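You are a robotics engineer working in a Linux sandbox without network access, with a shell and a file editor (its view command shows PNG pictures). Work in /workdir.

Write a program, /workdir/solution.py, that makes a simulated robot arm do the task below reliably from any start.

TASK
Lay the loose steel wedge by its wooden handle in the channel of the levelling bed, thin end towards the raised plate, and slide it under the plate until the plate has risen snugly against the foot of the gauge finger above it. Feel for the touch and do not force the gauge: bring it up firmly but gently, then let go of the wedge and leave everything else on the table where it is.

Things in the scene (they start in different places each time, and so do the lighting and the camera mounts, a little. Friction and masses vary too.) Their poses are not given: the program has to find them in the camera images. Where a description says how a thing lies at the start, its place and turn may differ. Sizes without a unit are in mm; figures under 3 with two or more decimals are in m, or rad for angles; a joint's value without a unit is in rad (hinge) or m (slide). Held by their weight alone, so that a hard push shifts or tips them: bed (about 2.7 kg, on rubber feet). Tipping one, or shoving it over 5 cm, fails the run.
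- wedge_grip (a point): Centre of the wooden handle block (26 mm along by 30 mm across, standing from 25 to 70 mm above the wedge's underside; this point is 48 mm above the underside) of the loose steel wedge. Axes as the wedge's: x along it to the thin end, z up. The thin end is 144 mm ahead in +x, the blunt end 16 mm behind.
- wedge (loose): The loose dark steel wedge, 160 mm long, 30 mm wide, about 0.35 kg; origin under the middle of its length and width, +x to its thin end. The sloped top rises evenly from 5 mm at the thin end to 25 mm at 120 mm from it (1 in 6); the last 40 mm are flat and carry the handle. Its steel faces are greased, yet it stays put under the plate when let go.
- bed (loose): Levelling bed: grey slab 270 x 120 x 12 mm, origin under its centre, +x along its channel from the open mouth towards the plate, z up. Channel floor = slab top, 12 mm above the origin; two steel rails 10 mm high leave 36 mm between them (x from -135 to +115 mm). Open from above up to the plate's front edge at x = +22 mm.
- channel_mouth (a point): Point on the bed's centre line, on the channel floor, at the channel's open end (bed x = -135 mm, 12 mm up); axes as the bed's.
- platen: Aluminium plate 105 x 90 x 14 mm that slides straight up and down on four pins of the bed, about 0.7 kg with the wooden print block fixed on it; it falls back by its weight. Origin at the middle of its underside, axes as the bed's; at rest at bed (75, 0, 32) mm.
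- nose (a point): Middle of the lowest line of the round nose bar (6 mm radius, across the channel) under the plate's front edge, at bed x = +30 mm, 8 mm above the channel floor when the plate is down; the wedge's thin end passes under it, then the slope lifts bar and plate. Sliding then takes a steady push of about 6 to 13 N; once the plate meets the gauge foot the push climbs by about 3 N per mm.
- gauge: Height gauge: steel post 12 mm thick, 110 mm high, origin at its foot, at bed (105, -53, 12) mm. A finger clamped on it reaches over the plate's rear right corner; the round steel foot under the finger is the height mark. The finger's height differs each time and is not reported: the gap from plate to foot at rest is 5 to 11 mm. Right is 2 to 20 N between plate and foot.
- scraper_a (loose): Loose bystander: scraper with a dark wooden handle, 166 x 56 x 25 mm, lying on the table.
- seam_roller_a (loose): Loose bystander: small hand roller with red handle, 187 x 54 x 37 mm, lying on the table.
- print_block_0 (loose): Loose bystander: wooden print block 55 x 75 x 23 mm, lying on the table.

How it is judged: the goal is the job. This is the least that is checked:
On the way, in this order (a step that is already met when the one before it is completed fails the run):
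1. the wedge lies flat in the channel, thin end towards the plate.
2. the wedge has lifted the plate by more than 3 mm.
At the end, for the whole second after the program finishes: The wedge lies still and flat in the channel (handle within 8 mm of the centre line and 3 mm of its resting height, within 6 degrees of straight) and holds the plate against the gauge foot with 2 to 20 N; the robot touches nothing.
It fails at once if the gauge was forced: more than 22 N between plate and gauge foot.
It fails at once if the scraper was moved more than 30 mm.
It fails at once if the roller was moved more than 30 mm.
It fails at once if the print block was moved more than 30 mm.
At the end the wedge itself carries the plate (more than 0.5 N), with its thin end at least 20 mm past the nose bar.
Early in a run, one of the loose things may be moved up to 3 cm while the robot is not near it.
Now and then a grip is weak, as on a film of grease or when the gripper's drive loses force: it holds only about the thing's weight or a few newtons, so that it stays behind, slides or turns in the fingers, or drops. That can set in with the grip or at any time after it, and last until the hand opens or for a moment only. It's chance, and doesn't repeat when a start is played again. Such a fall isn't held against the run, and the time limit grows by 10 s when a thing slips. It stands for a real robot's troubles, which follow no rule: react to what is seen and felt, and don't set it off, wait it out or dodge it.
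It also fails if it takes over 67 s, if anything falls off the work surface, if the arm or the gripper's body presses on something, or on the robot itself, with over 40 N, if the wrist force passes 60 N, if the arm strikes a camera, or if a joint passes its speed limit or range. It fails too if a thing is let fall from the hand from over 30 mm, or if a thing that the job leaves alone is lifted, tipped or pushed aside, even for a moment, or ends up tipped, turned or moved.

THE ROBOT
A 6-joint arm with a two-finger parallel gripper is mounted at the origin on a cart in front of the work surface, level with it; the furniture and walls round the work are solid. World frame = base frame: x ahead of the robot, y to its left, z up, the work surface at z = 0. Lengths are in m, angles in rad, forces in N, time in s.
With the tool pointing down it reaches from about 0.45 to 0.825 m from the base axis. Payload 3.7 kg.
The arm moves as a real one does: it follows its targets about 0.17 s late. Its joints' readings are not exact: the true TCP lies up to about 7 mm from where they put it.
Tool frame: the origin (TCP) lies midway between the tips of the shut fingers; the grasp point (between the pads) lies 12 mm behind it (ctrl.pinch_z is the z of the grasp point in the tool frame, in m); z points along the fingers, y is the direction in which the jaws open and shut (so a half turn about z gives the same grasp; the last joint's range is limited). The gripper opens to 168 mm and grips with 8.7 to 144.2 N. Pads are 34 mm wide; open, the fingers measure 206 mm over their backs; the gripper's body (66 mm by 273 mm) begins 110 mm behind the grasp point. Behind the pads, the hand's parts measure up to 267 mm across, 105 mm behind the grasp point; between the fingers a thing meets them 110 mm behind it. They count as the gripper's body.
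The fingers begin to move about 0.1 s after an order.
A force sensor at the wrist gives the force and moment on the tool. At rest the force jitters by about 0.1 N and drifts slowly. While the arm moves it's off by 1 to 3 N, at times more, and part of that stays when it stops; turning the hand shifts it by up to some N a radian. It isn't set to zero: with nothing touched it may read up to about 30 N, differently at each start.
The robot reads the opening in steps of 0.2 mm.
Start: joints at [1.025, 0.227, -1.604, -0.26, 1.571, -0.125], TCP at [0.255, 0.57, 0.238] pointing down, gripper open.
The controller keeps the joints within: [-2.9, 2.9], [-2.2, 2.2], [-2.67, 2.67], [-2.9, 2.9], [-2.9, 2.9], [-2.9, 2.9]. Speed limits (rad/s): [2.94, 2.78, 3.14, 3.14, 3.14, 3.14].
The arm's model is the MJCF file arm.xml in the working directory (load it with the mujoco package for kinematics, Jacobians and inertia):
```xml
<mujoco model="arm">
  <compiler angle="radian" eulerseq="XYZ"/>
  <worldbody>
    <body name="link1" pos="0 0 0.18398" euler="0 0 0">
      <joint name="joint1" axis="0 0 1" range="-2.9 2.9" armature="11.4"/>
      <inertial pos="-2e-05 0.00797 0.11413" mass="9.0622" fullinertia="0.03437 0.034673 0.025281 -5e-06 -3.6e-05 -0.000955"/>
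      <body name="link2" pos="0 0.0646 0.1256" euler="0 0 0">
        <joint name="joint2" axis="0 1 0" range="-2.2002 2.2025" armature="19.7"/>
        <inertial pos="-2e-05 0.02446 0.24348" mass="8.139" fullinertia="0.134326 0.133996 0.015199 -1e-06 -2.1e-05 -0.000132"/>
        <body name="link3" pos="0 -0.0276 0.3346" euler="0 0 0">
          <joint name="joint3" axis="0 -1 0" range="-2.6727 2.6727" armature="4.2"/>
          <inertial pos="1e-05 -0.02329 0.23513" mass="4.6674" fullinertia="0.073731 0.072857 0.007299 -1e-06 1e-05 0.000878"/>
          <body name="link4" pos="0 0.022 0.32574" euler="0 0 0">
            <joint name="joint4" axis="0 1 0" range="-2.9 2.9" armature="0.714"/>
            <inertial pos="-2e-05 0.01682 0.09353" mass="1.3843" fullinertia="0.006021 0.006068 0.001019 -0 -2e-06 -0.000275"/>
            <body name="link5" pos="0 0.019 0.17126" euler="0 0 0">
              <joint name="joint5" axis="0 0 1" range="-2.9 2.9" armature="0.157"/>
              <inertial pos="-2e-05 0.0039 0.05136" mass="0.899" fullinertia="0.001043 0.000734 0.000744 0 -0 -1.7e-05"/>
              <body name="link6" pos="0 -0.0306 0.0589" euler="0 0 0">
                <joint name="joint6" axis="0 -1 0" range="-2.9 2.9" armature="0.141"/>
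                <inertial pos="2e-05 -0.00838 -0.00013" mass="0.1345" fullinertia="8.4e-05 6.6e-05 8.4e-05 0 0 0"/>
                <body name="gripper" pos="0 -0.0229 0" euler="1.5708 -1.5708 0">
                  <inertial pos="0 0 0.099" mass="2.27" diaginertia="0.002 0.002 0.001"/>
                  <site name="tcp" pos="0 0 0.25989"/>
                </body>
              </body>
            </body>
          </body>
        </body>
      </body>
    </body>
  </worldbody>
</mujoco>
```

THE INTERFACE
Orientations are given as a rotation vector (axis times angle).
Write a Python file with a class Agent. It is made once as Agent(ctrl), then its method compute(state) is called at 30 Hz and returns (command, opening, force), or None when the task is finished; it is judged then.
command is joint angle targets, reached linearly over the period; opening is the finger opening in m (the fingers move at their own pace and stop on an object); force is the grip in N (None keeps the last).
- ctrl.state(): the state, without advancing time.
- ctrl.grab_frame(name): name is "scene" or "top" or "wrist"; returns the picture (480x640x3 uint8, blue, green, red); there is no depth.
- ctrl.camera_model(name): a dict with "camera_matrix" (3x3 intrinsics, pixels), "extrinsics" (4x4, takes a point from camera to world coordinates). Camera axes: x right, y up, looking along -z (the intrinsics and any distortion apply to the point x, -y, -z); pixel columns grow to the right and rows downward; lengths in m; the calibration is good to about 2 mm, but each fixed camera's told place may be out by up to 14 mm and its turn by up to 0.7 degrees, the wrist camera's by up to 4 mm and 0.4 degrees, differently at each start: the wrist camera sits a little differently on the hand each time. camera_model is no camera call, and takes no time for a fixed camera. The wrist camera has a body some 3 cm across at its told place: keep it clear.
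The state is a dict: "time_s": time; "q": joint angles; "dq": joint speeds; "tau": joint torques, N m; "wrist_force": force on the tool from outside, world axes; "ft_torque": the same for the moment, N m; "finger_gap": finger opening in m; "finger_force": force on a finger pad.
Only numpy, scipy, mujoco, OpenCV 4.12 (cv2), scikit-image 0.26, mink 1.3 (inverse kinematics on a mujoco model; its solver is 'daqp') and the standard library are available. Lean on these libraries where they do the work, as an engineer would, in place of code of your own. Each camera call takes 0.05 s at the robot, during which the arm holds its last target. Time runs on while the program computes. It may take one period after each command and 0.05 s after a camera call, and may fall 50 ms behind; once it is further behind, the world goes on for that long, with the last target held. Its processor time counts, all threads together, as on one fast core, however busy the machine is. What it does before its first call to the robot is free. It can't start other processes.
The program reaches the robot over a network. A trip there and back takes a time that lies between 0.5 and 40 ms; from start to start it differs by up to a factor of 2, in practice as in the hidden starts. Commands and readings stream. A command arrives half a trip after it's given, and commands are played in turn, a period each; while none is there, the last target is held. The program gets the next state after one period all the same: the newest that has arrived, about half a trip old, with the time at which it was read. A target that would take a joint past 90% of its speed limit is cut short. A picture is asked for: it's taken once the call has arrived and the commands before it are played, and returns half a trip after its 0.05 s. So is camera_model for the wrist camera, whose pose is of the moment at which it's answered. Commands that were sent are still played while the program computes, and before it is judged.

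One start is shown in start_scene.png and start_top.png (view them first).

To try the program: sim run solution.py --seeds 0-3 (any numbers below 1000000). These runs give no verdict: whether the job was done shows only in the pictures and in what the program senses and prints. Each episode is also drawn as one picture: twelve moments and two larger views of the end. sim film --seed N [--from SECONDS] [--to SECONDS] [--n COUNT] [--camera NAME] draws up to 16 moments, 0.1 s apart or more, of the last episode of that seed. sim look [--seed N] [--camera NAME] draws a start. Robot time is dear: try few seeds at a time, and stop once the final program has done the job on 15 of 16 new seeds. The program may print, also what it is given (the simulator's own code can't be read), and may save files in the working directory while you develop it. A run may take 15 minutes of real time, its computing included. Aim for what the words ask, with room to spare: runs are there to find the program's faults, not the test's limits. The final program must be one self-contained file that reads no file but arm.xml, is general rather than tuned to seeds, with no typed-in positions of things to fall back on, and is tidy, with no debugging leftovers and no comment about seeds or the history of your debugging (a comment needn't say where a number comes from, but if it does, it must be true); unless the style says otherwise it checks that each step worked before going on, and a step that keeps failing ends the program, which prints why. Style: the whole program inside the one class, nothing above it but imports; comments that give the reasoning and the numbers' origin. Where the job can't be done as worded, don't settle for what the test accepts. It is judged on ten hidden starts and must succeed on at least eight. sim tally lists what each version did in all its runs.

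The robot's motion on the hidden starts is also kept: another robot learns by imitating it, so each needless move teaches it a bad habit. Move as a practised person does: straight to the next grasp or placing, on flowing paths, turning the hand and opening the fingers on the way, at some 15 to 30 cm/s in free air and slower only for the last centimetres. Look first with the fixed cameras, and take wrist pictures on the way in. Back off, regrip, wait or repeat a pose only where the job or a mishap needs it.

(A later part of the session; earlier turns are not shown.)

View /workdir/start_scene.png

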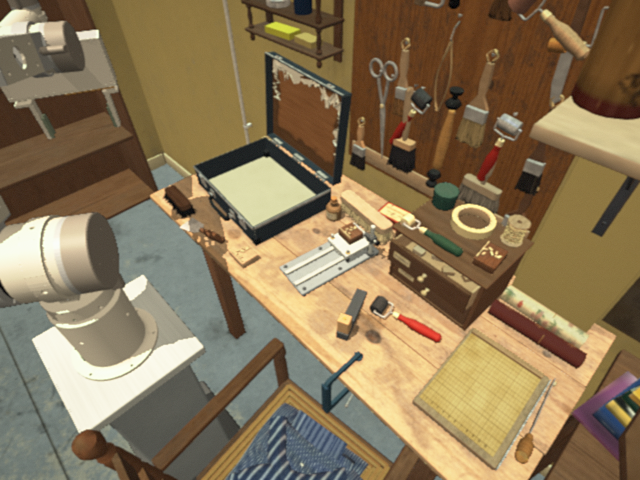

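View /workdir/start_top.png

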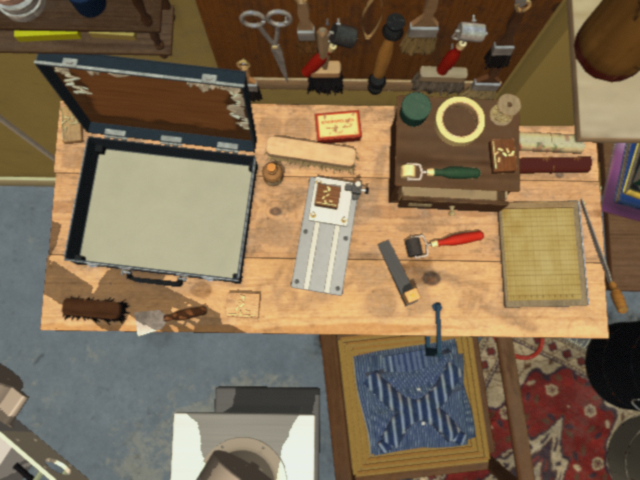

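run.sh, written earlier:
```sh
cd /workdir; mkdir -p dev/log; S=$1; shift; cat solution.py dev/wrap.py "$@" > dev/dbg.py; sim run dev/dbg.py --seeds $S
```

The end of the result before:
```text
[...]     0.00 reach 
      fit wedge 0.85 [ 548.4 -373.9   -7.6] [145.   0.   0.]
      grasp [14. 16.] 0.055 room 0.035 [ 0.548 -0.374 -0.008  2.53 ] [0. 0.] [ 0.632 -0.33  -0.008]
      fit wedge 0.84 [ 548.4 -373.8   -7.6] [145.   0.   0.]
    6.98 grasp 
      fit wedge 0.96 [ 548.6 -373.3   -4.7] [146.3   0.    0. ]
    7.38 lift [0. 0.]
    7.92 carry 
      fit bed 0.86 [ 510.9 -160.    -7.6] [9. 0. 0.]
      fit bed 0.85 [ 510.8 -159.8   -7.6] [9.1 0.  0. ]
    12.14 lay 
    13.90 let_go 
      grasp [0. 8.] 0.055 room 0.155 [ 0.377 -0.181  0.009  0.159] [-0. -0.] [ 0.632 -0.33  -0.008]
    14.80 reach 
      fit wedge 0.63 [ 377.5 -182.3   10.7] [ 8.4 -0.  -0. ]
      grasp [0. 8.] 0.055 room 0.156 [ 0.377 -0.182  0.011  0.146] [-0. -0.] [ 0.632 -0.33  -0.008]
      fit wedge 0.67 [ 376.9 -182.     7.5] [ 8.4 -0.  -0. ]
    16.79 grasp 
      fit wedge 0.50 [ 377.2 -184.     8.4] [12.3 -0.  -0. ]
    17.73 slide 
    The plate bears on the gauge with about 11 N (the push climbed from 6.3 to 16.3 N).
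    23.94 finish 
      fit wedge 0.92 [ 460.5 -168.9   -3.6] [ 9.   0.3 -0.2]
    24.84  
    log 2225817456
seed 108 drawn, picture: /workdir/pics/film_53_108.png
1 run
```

```bash
cd /workdir; python dev/show.py 2225817456; cat dev/refit.py
```

View /workdir/dev/m2.png

View /workdir/dev/m.png

```text
from t4 import *
A=Agent(C(0));A.state=D['st']
def wv(A,V,i,mt):
    I,K,E,st=V[i];v=A.view(I,K,E);H=v.hand=E@np.linalg.inv(mt);pad=500*st['finger_gap']
    f=np.vstack([A.box((-18,18),(pad-2,pad+16),(-12,0)),A.box((-19,19),(pad-2,pad+28),(100,110))])
    A.hide(v,(f,f*(1,-1,1),A.box((-33,33),(-137,137),(108,160))),H);return v
if __name__=='__main__':
 for f in sorted(glob.glob('dev/log/2*.pkl')):
    L,V,F=pickle.load(open(f,'rb'));j=min(range(2,len(V)),key=lambda i:abs(V[i][3]['dq']).sum());mt=np.linalg.inv(A.hand(V[j][3]['q']))@V[j][2];o=[];seen=set()
    for vid,n,(q,p),p0 in F:
        if q<.35 or p[2]>0 or vid in seen: continue
        if n>2: o.append('B%.0f'%(p[2]*1e3));continue
        seen.add(vid);v=wv(A,V,vid,mt);g=np.r_[p[:2],-.004,p[3],0,0];q2,p2=A.locate(v,A.wedge_shape,g,.01,(0,),A.LEVEL);o.append('%.0f>%.0f(%.2f)'%(p[2]*1e3,p2[2]*1e3,q2))
    print(f[8:18],*o)
```

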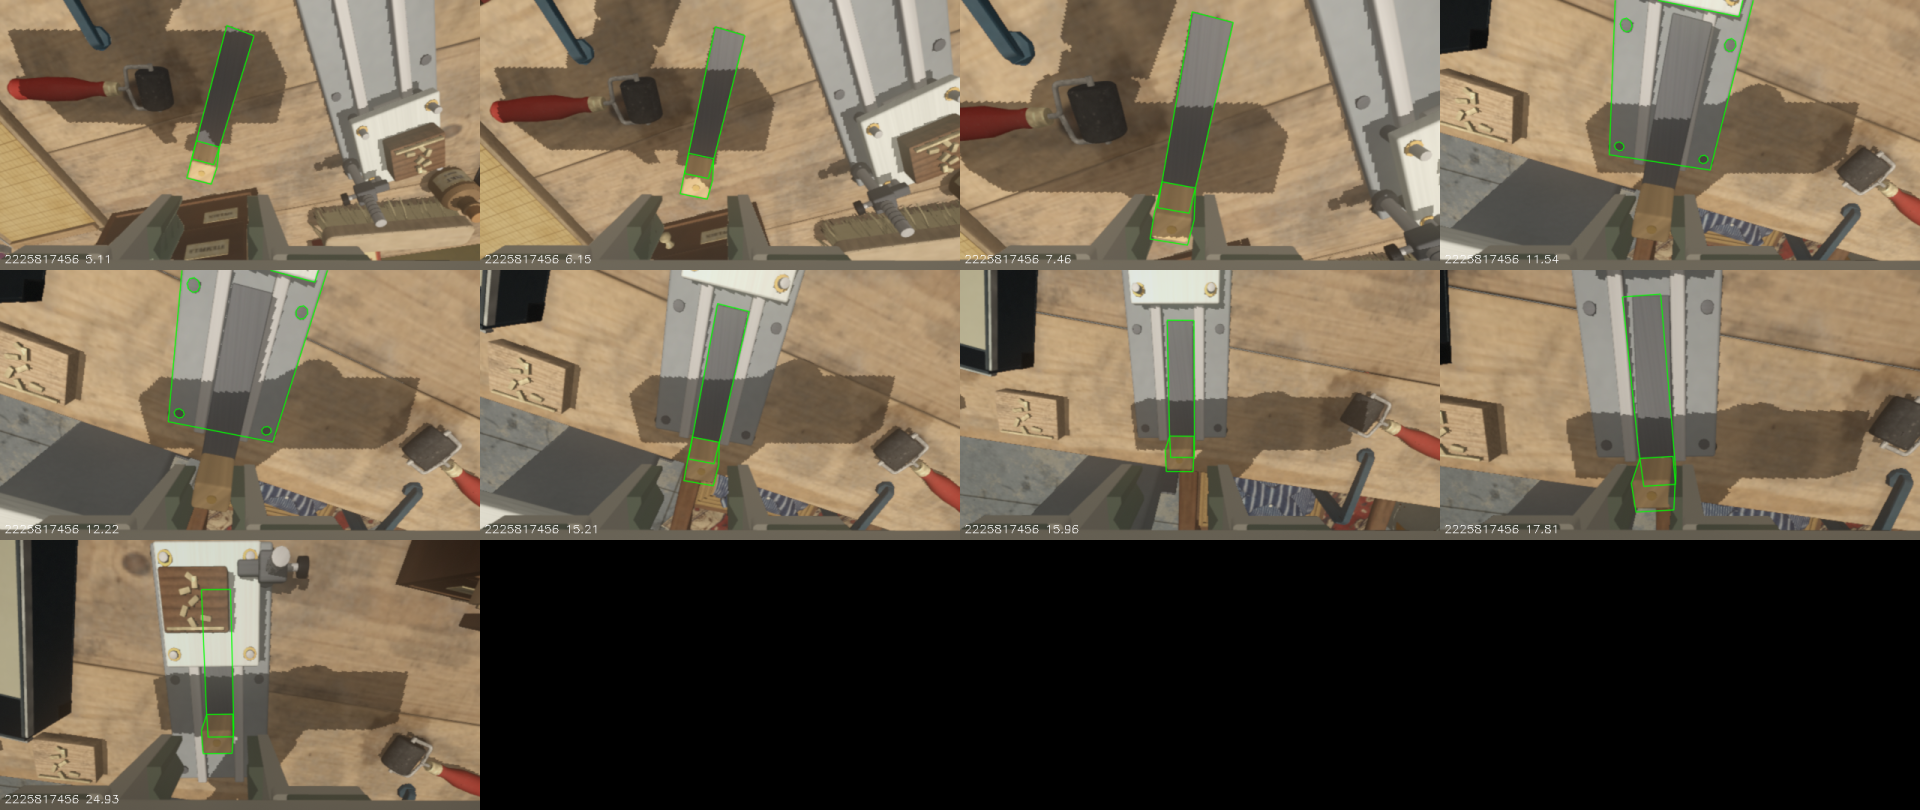

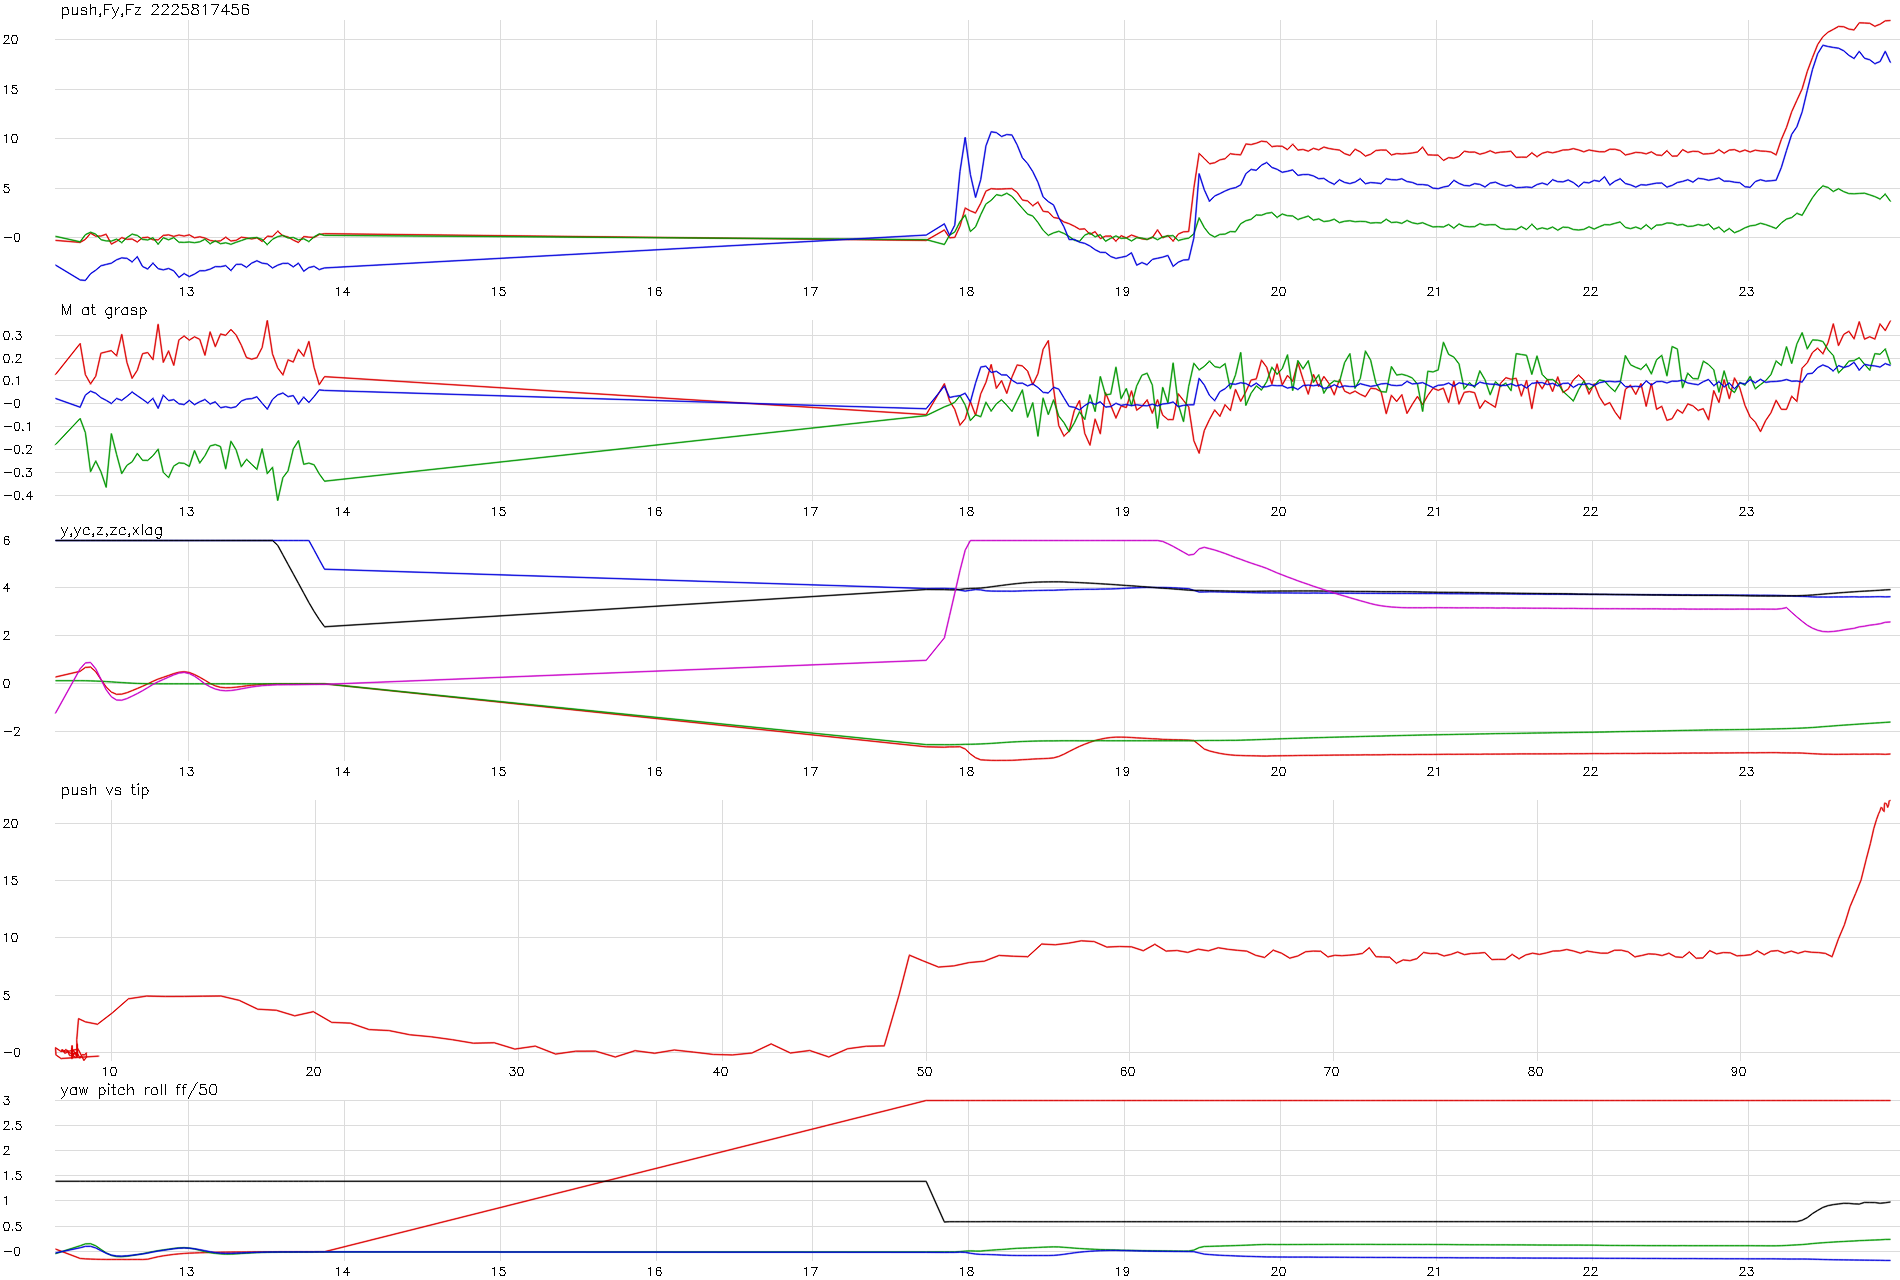

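```bash
cd /workdir; PYTHONPATH=dev:$PYTHONPATH python - <<'E'
from ed import *
between("    def grasp(self):","    def lift(self):",'''    def grasp(self):
        """Close on the handle and see how the wedge sits in the hand."""
        between_rails = self.in_channel(self.wedge)
        if between_rails:
            # It will not be lifted, so the sensor is zeroed now, while the hand is empty.
            yield from self.wait(0.5)
            self.tare, self.tared_weight = self.wrench(), 0.0
        self.opening, self.grip = 0.0, self.CARRY_GRIP
        gaps = []
        while len(gaps) < 10 or gaps[-3] - gaps[-1] > 0.0003:
            yield self.command()
            gaps.append(self.state["finger_gap"])
        self.width = gaps[-1]
        if not 0.023 < self.width < 0.038:    # 26 mm by its ends, 30 by its sides, up to 37 askew
            raise self.Mishap("the fingers did not close on the handle")
        # Between the rails it can hardly have shifted, and a wide search could take their edges for its own.
        view = self.see_wedge(0.003, (0,)) if between_rails else self.see_wedge(0.012, (-2, 0, 2))
        self.held = np.linalg.inv(view.hand) @ self.frame(self.wedge)

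''')
rep("if self.width > 0.031:    # held by two corners, which will carry it but not push it straight","if self.held_askew():     # good enough for carrying, but not for a straight push")
rep('''    def check_fingers(self):''','''    def held_askew(self):
        """Whether the pads are over 4 degrees from square, and so have only two corners of the handle."""
        return abs(self.held[1, :2]).min() > 0.07

    def check_fingers(self):''')
save()
E
python dev/lint.py; cat > dev/t14.py <<'E'
from refit import *
for f in sorted(glob.glob('dev/log/2*.pkl')):
    L,V,F=pickle.load(open(f,'rb'))
    if len(V)<3: continue
    j=min(range(2,len(V)),key=lambda i:abs(V[i][3]['dq']).sum());mt=np.linalg.inv(A.hand(V[j][3]['q']))@V[j][2];prev=None
    for vid,n,(q,p),p0 in F:
        if n!=2: continue
        t=V[vid][3]['time_s'];l=[l for l in L if l['time_s']<t-.085]
        if l and l[-1]['ph']=='grasp' and prev is not None and len(prev)==6:
            A.bed=l[-1]['bed']
            if A.in_channel(prev):
                v=wv(A,V,vid,mt);A.mark_bed(v);print(f[8:18],'bed yaw %.3f'%A.bed[3],'old %.2f'%q,p[:4],'new',*A.locate(v,A.wedge_shape,prev,.003,(0,),A.LEVEL))
        prev=p
E
python dev/t14.py
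```

```text
undefined set() unused {'compute'} longest 119
2183322944 bed yaw -0.220 old 0.93 [ 0.5014 -0.1731  0.0036  6.0588] new 0.95 [ 0.5009 -0.1747  0.0098  6.0597  0.      0.    ]
2194116229 bed yaw -0.096 old 0.85 [ 0.4    -0.1762  0.0112 -0.0964] new 0.8565607070922852 [ 0.4    -0.1762  0.0113 -0.0965  0.      0.    ]
2200106124 bed yaw -0.057 old 0.89 [ 0.4305 -0.1387  0.0073 -0.0921] new 0.8778350306756295 [ 0.4305 -0.1387  0.0074 -0.0922  0.      0.    ]
2206789745 bed yaw -0.193 old 0.92 [ 0.4964 -0.1158  0.0043 -0.1846] new 0.9459459459459459 [ 0.4964 -0.1158  0.0043 -0.1846  0.      0.    ]
2225817456 bed yaw 0.159 old 0.50 [ 0.3772 -0.184   0.0084  0.2149] new 0.9388537986256252 [ 0.3771 -0.183   0.0085  0.155  -0.     -0.0002]
```

```bash
cd /workdir; sim run solution.py --seeds 108,200-203; sim tally | tail -1; python dev/ends.py 108 200 201 202 203
```

View /workdir/dev/e.png

```text
seed 108: ran (25.91 s, 0.9 s of it while the program computed)
  peaks (forces smoothed over 0.04 s; joint_speed as a share of its limit): {'wrist_N': 28.28, 'joint_speed': 0.46}
  printed:
    The plate bears on the gauge with about 11 N (the push climbed from 6.0 to 15.1 N).
seed 200: ran (19.06 s, 0.33 s of it while the program computed)
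  peaks (forces smoothed over 0.04 s; joint_speed as a share of its limit): {'wrist_N': 24.38, 'joint_speed': 0.45}
  printed:
    The plate bears on the gauge with about 11 N (the push climbed from 5.3 to 13.4 N).
seed 201: ran (21.46 s, 0.37 s of it while the program computed)
  peaks (forces smoothed over 0.04 s; joint_speed as a share of its limit): {'wrist_N': 22.45, 'joint_speed': 0.23}
  printed:
    The plate bears on the gauge with about 11 N (the push climbed from 5.1 to 12.8 N).
seed 202: ran (18.66 s, 0.33 s of it while the program computed)
  peaks (forces smoothed over 0.04 s; joint_speed as a share of its limit): {'wrist_N': 23.13, 'joint_speed': 0.22}
  printed:
    The plate bears on the gauge with about 11 N (the push climbed from 5.0 to 12.8 N).
seed 203: ran (19.69 s, 0.38 s of it while the program computed)
  peaks (forces smoothed over 0.04 s; joint_speed as a share of its limit): {'wrist_N': 20.78, 'joint_speed': 0.46}
  printed:
    The plate bears on the gauge with about 11 N (the push climbed from 4.5 to 11.5 N).
seed 108 drawn, picture: /workdir/pics/film_58_108.png
seed 200 drawn, picture: /workdir/pics/film_58_200.png
seed 201 drawn, picture: /workdir/pics/film_58_201.png
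seed 202 drawn, picture: /workdir/pics/film_58_202.png
seed 203 drawn, picture: /workdir/pics/film_58_203.png
5 run
version 17, solution.py as it stands: 5 runs, on seeds 108,200-203; peak wrist force 28 N, highest fall 0 mm, largest shift of a thing to be left alone 0 mm
```

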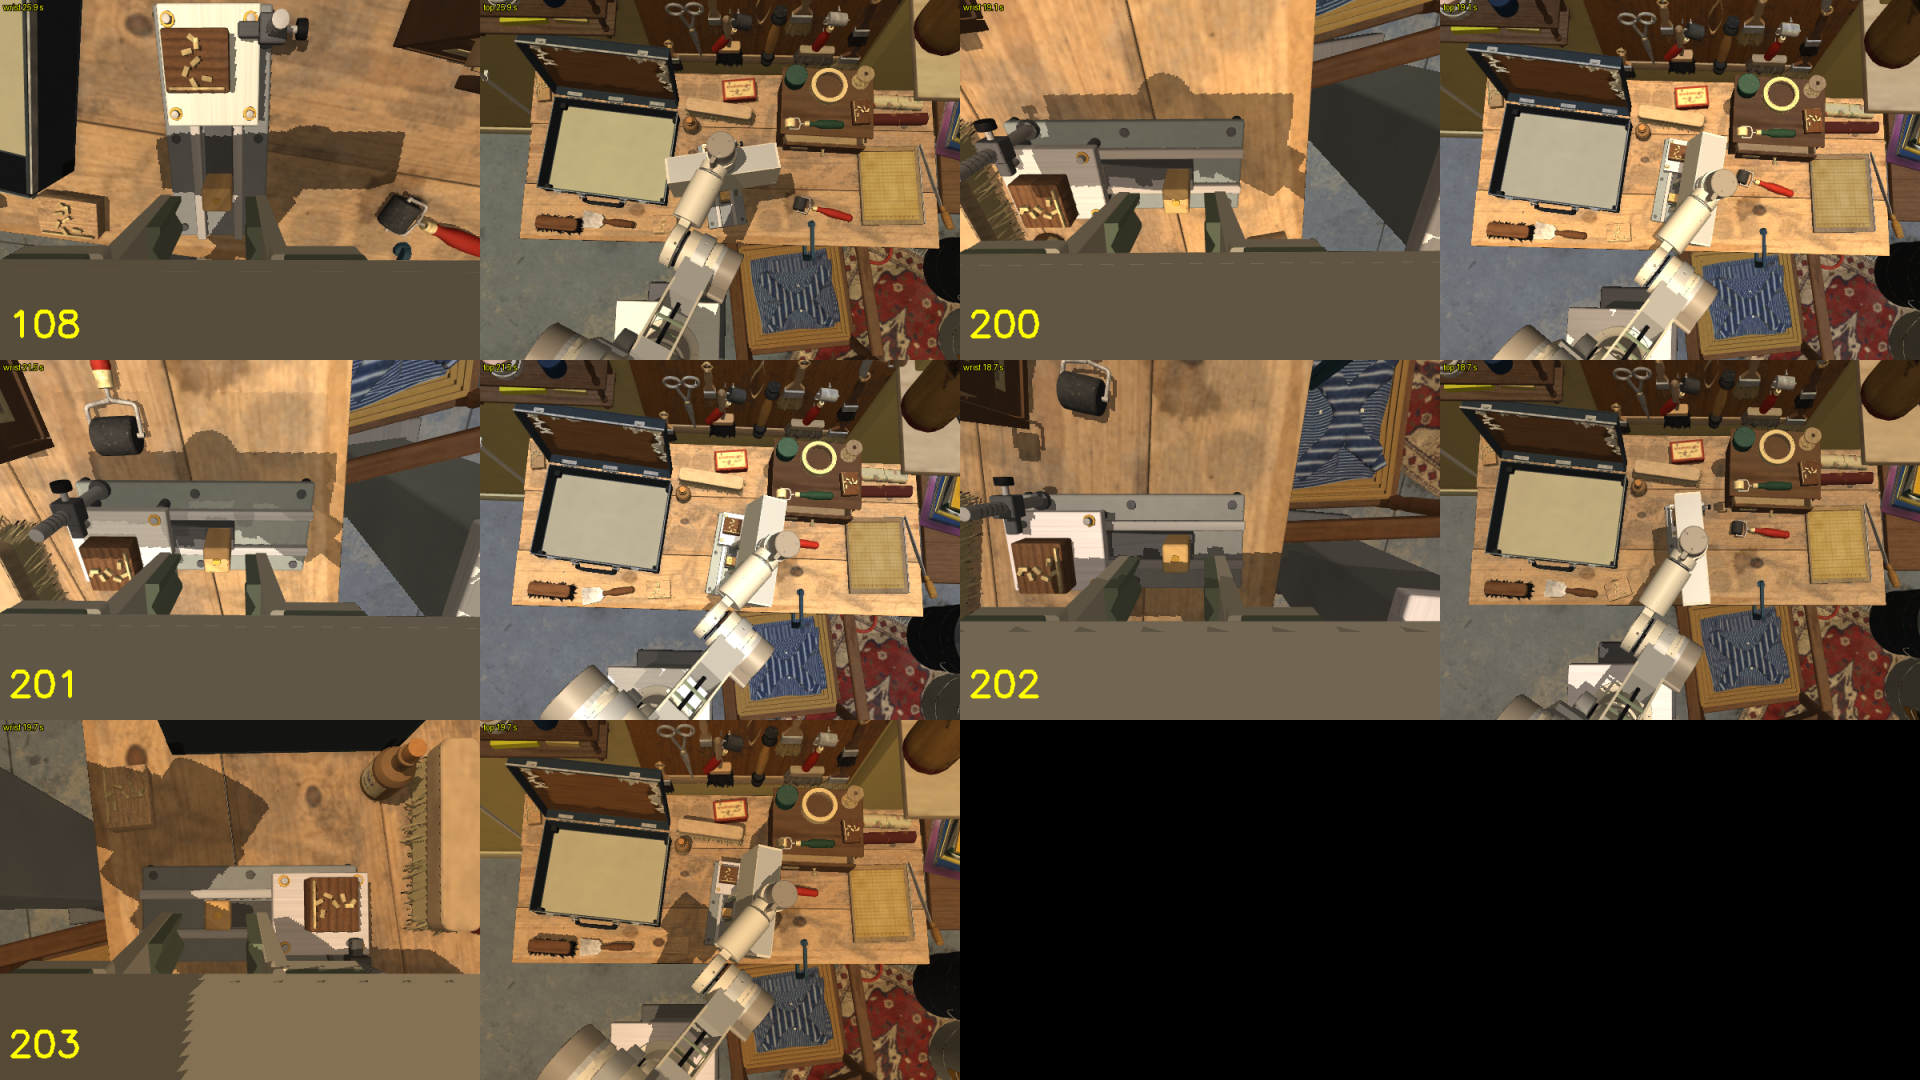

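```bash
cd /workdir; sim run solution.py --seeds 204-207; sim tally | tail -1; python dev/ends.py 204 205 206 207
```

View /workdir/dev/e.png

```text
seed 204: ran (19.67 s, 0.35 s of it while the program computed)
  peaks (forces smoothed over 0.04 s; joint_speed as a share of its limit): {'wrist_N': 25.51, 'joint_speed': 0.24}
  printed:
    The plate bears on the gauge with about 11 N (the push climbed from 5.5 to 14.2 N).
seed 205: ran (19.74 s, 0.38 s of it while the program computed)
  peaks (forces smoothed over 0.04 s; joint_speed as a share of its limit): {'wrist_N': 19.09, 'joint_speed': 0.46}
  printed:
    The plate bears on the gauge with about 11 N (the push climbed from 4.2 to 10.7 N).
seed 206: ran (20.89 s, 0.38 s of it while the program computed)
  peaks (forces smoothed over 0.04 s; joint_speed as a share of its limit): {'wrist_N': 22.28, 'joint_speed': 0.23}
  printed:
    The plate bears on the gauge with about 11 N (the push climbed from 5.0 to 12.8 N).
seed 207: stopped at 12.04 s: the force at the wrist passed 60 N (12.04 s, 1.08 s of it while the program computed)
  peaks (forces smoothed over 0.04 s; joint_speed as a share of its limit): {'wrist_N': 64.0, 'joint_speed': 0.85}
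  printed:
    Mishap: the hand bumped into something
    Mishap: the hand bumped into something
seed 204 drawn, picture: /workdir/pics/film_62_204.png
seed 205 drawn, picture: /workdir/pics/film_62_205.png
seed 206 drawn, picture: /workdir/pics/film_62_206.png
seed 207 drawn, picture: /workdir/pics/film_62_207.png
4 run
version 17, solution.py as it stands: 9 runs, on seeds 108,200-207; peak wrist force 64 N, highest fall 0 mm, largest shift of a thing to be left alone 0 mm
```

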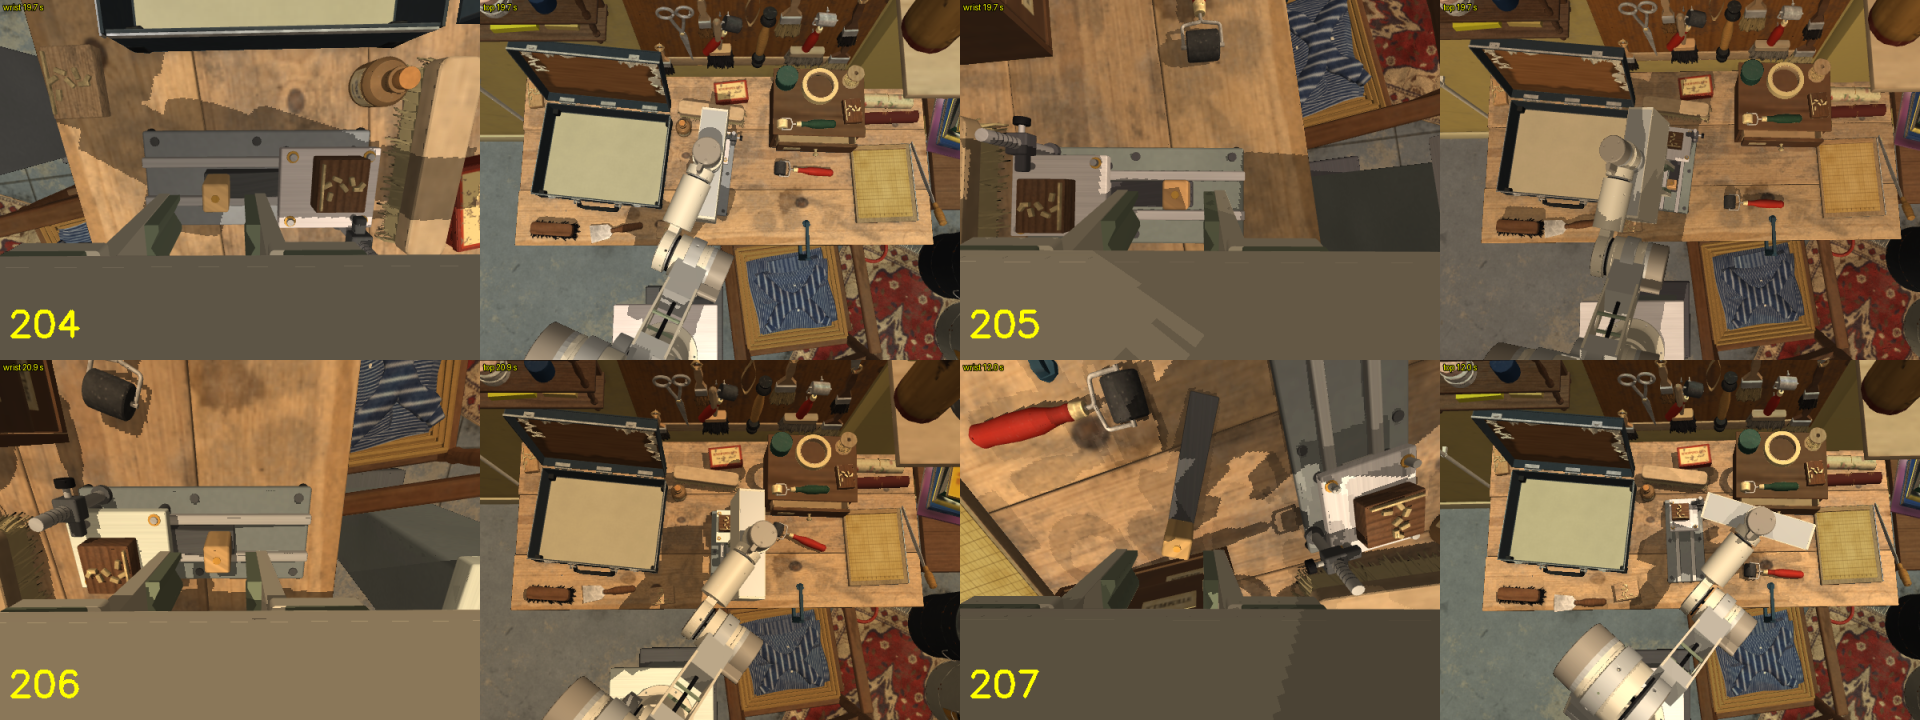

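```bash
cd /workdir; sim film --seed 207 --from 4.5 --to 12 --n 16 --camera scene; sim film --seed 207 --from 4.5 --to 12 --n 16 --camera wrist; for c in top scene; do cp $(sim look --seed 207 --camera $c | cut -d' ' -f2) dev/looks/${c}_207.png; done; python dev/t12.py 207; ls -t pics | head -4
```

View /workdir/dev/m.png

```text
picture: /workdir/pics/part_1_207.png
picture: /workdir/pics/part_2_207.png
[ 0.5864 -0.3704 -0.      8.7568  0.      0.    ] [ 0.6336 -0.3188  0.     -0.06    0.      0.    ] [ 0.5504 -0.1651 -0.      0.0465  0.      0.    ] [array([ 0.5864, -0.3704, -0.    ,  8.7568,  0.    ,  0.    ]), array([ 0.5339, -0.4101, -0.    ,  8.7149,  0.    ,  0.    ])]
0 0 -0.017 0.055 inf 0.01589632317222377
0 8 -0.007 0.042 inf 0.0
0 16 0.004 0.029 inf 0.0
0 24 0.018 0.020 inf 0.0
0 32 0.021 0.016 inf 0.0
0 40 0.031 0.016 inf 0.0
0 48 0.044 0.017 inf 0.0
0 56 0.048 0.010 inf 0.0
180 -56 0.048 0.010 0.0 inf
180 -48 0.044 0.017 0.0 inf
180 -40 0.031 0.016 0.0 0.5819608424304963
180 -32 0.021 0.016 0.0 0.2397119757897948
180 -24 0.018 0.020 0.0 0.04654245080023586
180 -16 0.004 0.029 0.0 0.0
180 -8 -0.007 0.042 0.0 0.0
180 0 -0.017 0.055 0.0 0.01589434875826932
look_155.png
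look_154.png
part_2_207.png
part_1_207.png
```

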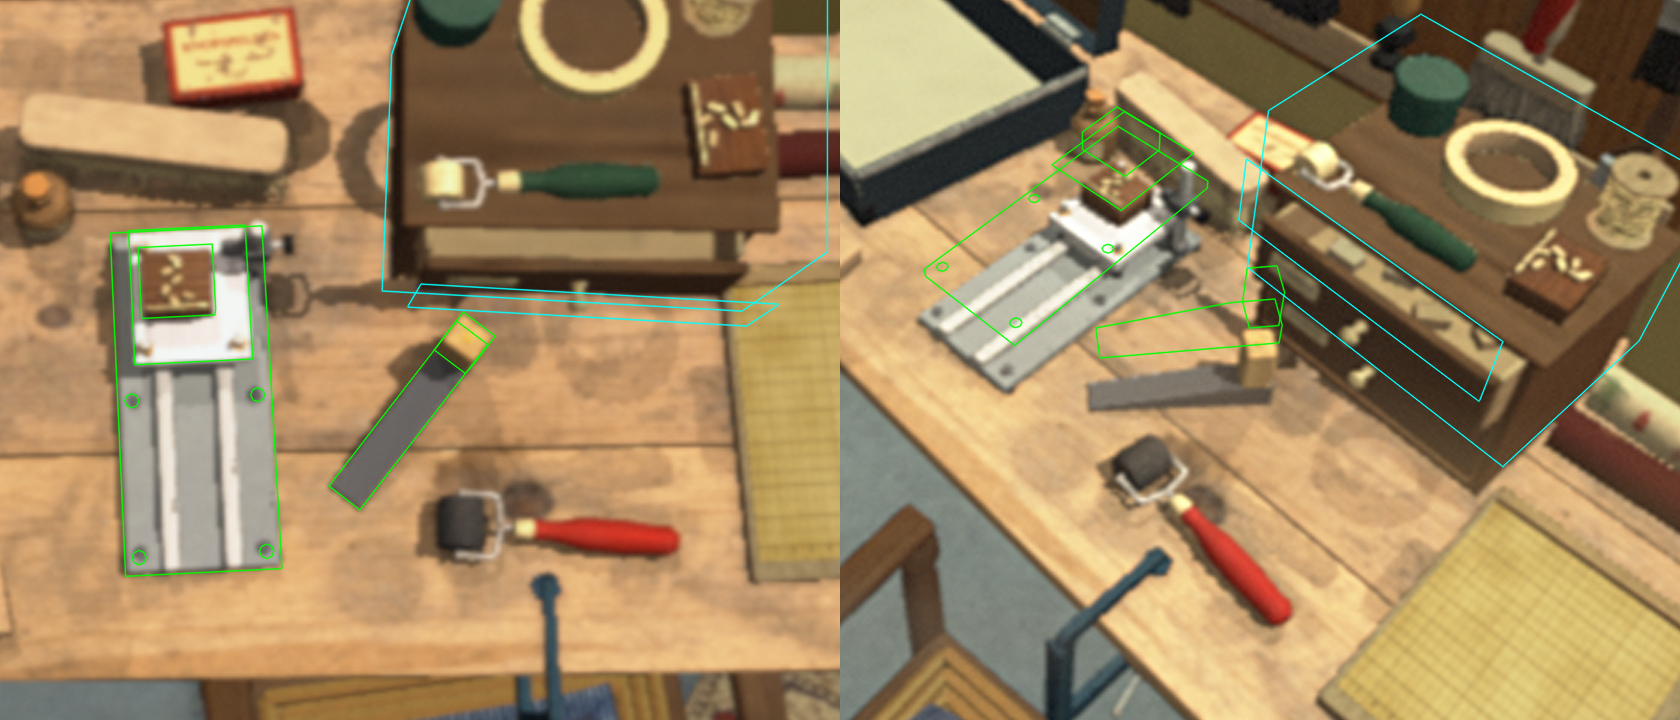

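View /workdir/pics/part_1_207.png

View /workdir/pics/part_2_207.png

```bash
cd /workdir; bash dev/run.sh 207 dev/once.py
```

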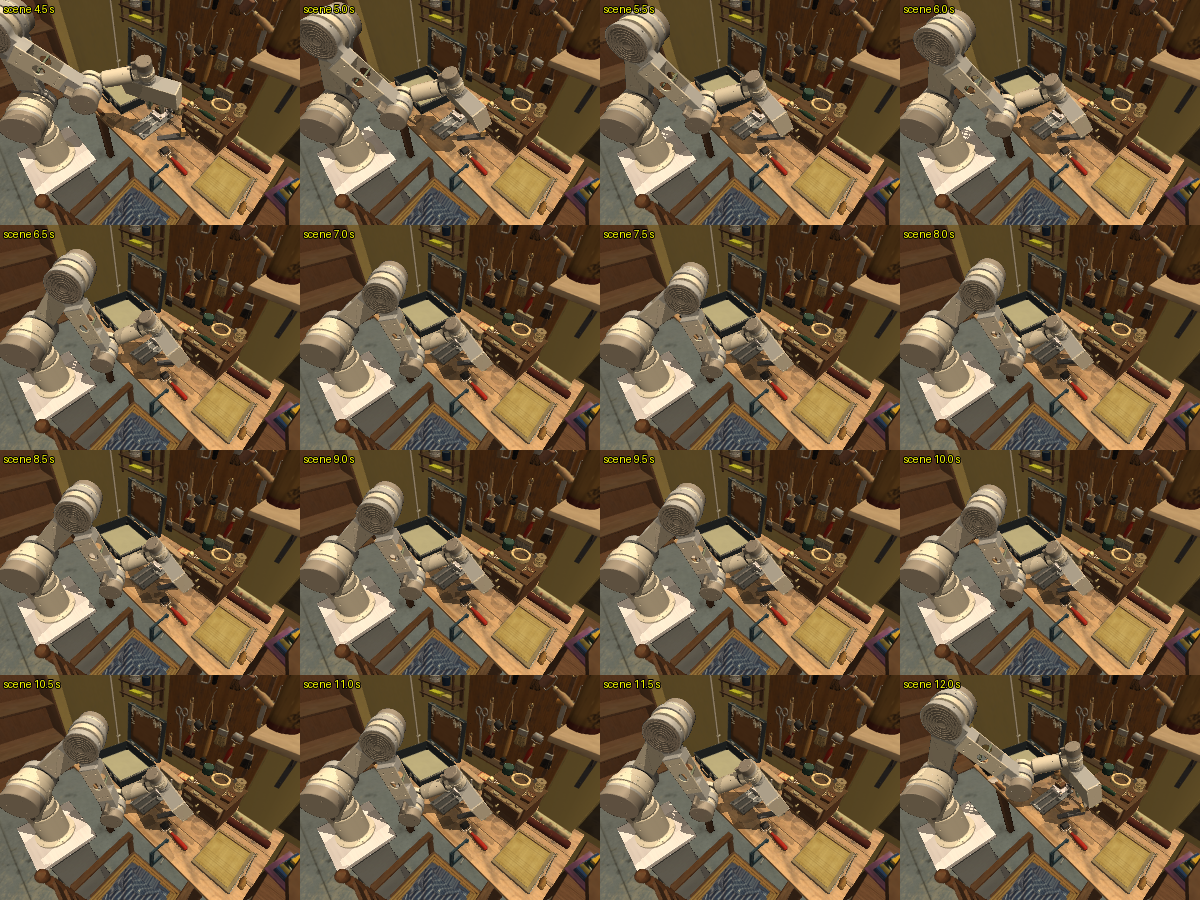

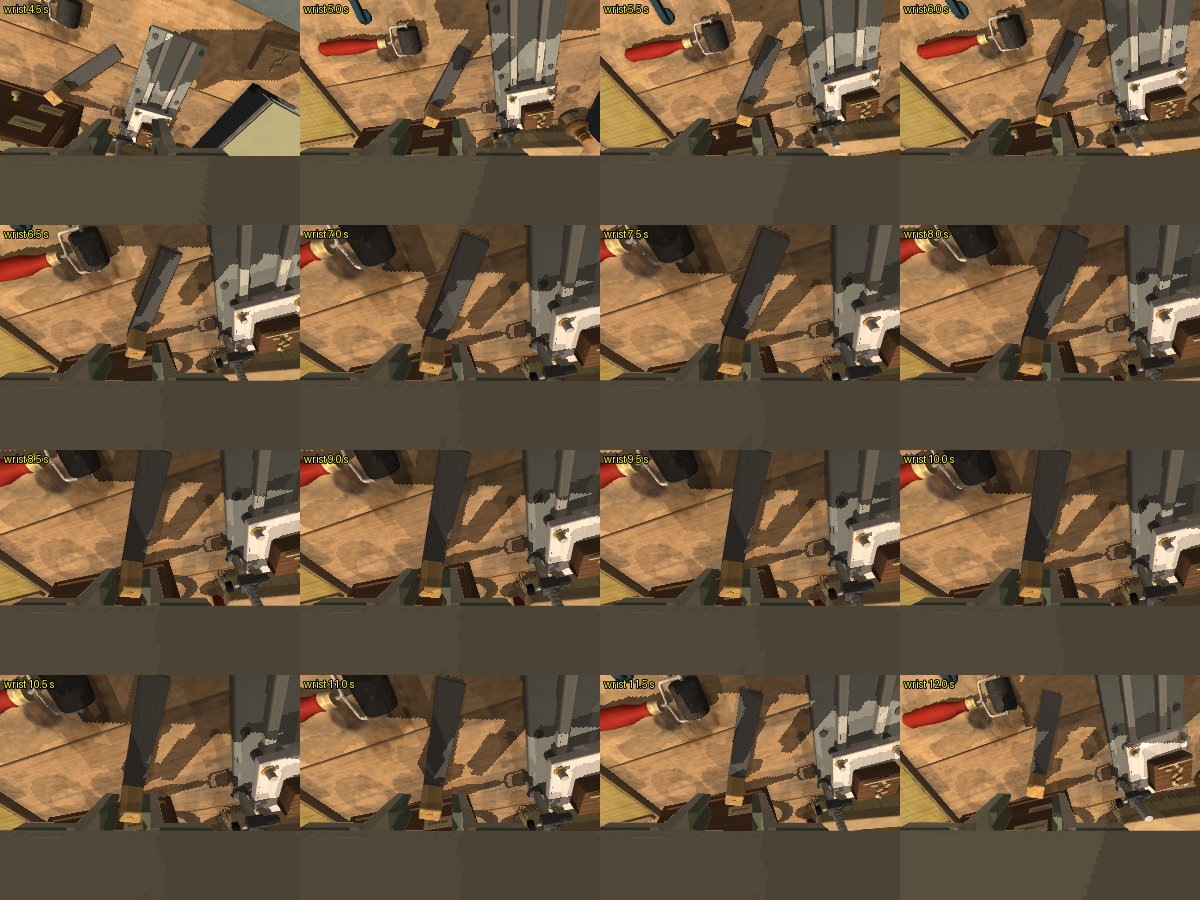

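```text
undefined set() unused {'compute'} longest 119
seed 207: ran (12.5 s, 0.96 s of it while the program computed)
  peaks (forces smoothed over 0.04 s; joint_speed as a share of its limit): {'wrist_N': 45.53, 'joint_speed': 0.33}
  printed:
      grasp [21. 24.] 0.055 room 0.019 [ 0.573 -0.383 -0.     2.459] [0. 0.] [ 0.622 -0.332  0.   ]
    0.00 reach 
      fit wedge 0.73 [ 586.4 -371.1   -5.6] [140.1   0.    0. ]
      grasp [21. 32.] 0.055 room 0.024 [ 0.586 -0.371 -0.006  2.446] [0. 0.] [ 0.623 -0.326 -0.006]
      fit wedge 0.78 [ 587.3 -372.2   -6.5] [139.8   0.    0. ]
    6.95 grasp 
      fit wedge 0.93 [ 586.8 -373.8   -5.8] [139.9   0.    0. ]
    7.35 lift [0. 0.]
    7.88 carry 
    Mishap: the hand bumped into something
    7.98 put_down 
    log 2228591254
    Giving up: dev stop
    11.18  
    log 2228591254
seed 207 drawn, picture: /workdir/pics/film_63_207.png
1 run
```

```bash
cd /workdir; cat > dev/t15.py <<'E'
from refit import *
L,V,F=pickle.load(open('dev/log/2223184252.pkl','rb'))
A.chest=np.array([.628,-.330,-.011,-.06,0,0]);T=[]
for i in (5,8,9):
    I,K,E,st=V[i];v=A.view(I,K,E);I=I.copy()
    draw(A,v,[(A.box((-29,-28.9),(-260,-5),(90,167)),0)],A.chest,I,col=(255,255,0));draw(A,v,[(A.box((-45,-29),(-150,-115),(110,140)),0)],A.chest,I)
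    T.append(I)
cv2.imwrite('dev/m.png',np.hstack(T))
def tri(obs):
    M=[]
    for i,(u,w) in obs:
        P=A.view(*V[i][:3]).projection;M+=[u*P[2]-P[0],w*P[2]-P[1]]
    M=np.array(M);x=np.linalg.lstsq(M[:,:3],-M[:,3],rcond=None)[0];return A.apply(np.linalg.inv(A.frame(A.chest)),x)
k=4/3
print('knob',tri([(5,((762-480)*k,(472-360)*k)),(8,(263*k,(809-720)*k)),(9,((750-480)*k,(795-720)*k))]))
print('drawer low left',tri([(5,((636-480)*k,(527-360)*k)),(8,(120*k,(835-720)*k))]))
L,V,F=pickle.load(open('dev/log/2228591254.pkl','rb'));ch=np.linalg.inv(A.frame([.623,-.326,-.006,-.06,0,0]))
f0=None
for l in L:
    if 7.3<l['time_s']<8.3:
        f0=l['wrist_force'] if f0 is None else f0;H=A.hand(l['q']);fp=A.apply(ch@H,A.box((-17,17),(-30,30),(-12,0)));hp=A.apply(ch@H@l['held'],A.handle[1::2])
        print('%.2f'%l['time_s'],(l['wrist_force']-f0).round(1),fp[fp[:,0].argsort()[-2:]].round(3).ravel(),hp[hp[:,0].argmax()].round(3))
E
python dev/t15.py
```

View /workdir/dev/m.png

```text
knob [-0.037  -0.1233  0.1413]
drawer low left [-0.0221 -0.0203  0.1913]
Traceback (most recent call last):
  File "/workdir/dev/t15.py", line 21, in <module>
    f0=l['wrist_force'] if f0 is None else f0;H=A.hand(l['q']);fp=A.apply(ch@H,A.box((-17,17),(-30,30),(-12,0)));hp=A.apply(ch@H@l['held'],A.handle[1::2])
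                                                                                                                            ~~~~^~~~~~~~~~
ValueError: matmul: Input operand 1 does not have enough dimensions (has 0, gufunc core with signature (n?,k),(k,m?)->(n?,m?) requires 1)
```

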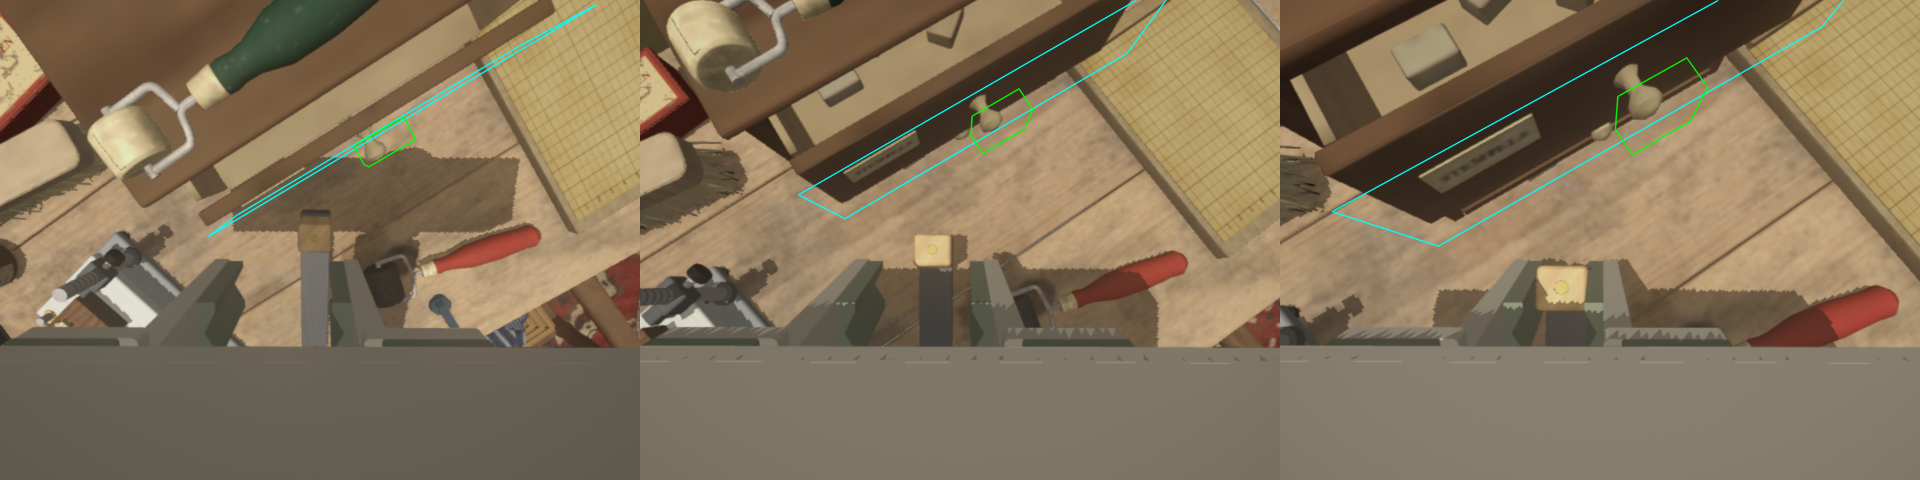

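```bash
cd /workdir; sed -i "s/if 7.3<l\['time_s'\]<8.3:/if 7.6<l['time_s']<8.3:/; s/^print('drawer low left'.*/print('top',tri([(5,(207,223)),(8,(157,170)),(9,(45,175))]),'low',tri([(8,(202,202)),(9,(153,223))]),'knob',tri([(5,(374,151)),(8,(350,120)),(9,(365,103))]))/" dev/t15.py; python dev/t15.py; diff dev/v13.py solution.py | head -5; cp solution.py dev/v17.py
```

```text
knob [-0.037  -0.1233  0.1413]
top [-0.0216 -0.0123  0.1752] low [-0.0207 -0.0112  0.0998] knob [-0.038  -0.1229  0.141 ]
7.62 [0. 0. 0.] [-0.01  -0.024  0.064 -0.004 -0.026  0.054] [-0.014 -0.046  0.07 ]
7.65 [ 1.5 -1.7 -2.7] [-0.01  -0.024  0.064 -0.004 -0.026  0.054] [-0.014 -0.046  0.07 ]
7.68 [ 2.3 -1.4 -5.8] [-0.011 -0.024  0.064 -0.004 -0.025  0.054] [-0.014 -0.046  0.07 ]
7.72 [ 2.  -1.3 -7.8] [-0.011 -0.023  0.065 -0.005 -0.025  0.055] [-0.014 -0.045  0.07 ]
7.75 [ 1.1 -1.  -9.2] [-0.011 -0.023  0.066 -0.005 -0.025  0.055] [-0.015 -0.045  0.071]
7.78 [  1.4  -0.4 -10.1] [-0.012 -0.023  0.067 -0.006 -0.025  0.057] [-0.015 -0.045  0.073]
7.82 [ 1.7 -0.7 -9.1] [-0.012 -0.023  0.07  -0.006 -0.025  0.06 ] [-0.015 -0.045  0.076]
7.85 [ 1.6 -0.7 -8.3] [-0.012 -0.023  0.074 -0.006 -0.025  0.064] [-0.015 -0.045  0.08 ]
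7.88 [ 1.2 -0.1 -8.5] [-0.012 -0.023  0.079 -0.006 -0.025  0.068] [-0.015 -0.045  0.084]
7.98 [  6.2   2.5 -48.3] [-0.012 -0.023  0.094 -0.006 -0.025  0.084] [-0.015 -0.045  0.1  ]
8.02 [  3.3  -6.2 -46.4] [-0.013 -0.024  0.096 -0.007 -0.025  0.086] [-0.017 -0.045  0.102]
8.05 [ -3.4  -6.  -46.6] [-0.015 -0.024  0.098 -0.009 -0.026  0.088] [-0.018 -0.046  0.104]
8.08 [-13.3   5.4 -51.7] [-0.015 -0.024  0.101 -0.009 -0.026  0.091] [-0.018 -0.046  0.107]
8.12 [-23.3   7.6 -29.5] [-0.015 -0.024  0.101 -0.009 -0.026  0.091] [-0.018 -0.046  0.107]
8.15 [-45.7  15.6   1.7] [-0.014 -0.024  0.101 -0.009 -0.026  0.091] [-0.018 -0.046  0.107]
8.18 [-26.    2.8   0.9] [-0.014 -0.025  0.1   -0.008 -0.027  0.09 ] [-0.017 -0.047  0.106]
8.22 [-13.1  -2.1  -2.9] [-0.014 -0.025  0.098 -0.008 -0.027  0.088] [-0.017 -0.047  0.104]
8.25 [ -2.1  -4.9 -10.6] [-0.013 -0.024  0.096 -0.007 -0.026  0.086] [-0.017 -0.046  0.102]
8.28 [ 1.5 -0.7 -7.9] [-0.013 -0.024  0.095 -0.007 -0.025  0.084] [-0.016 -0.045  0.1  ]
107a108,111
>                     if self.held_askew():     # good enough for carrying, but not for a straight push
>                         yield from self.let_go()
>                         yield from self.reach()
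>                         yield from self.grasp()
```

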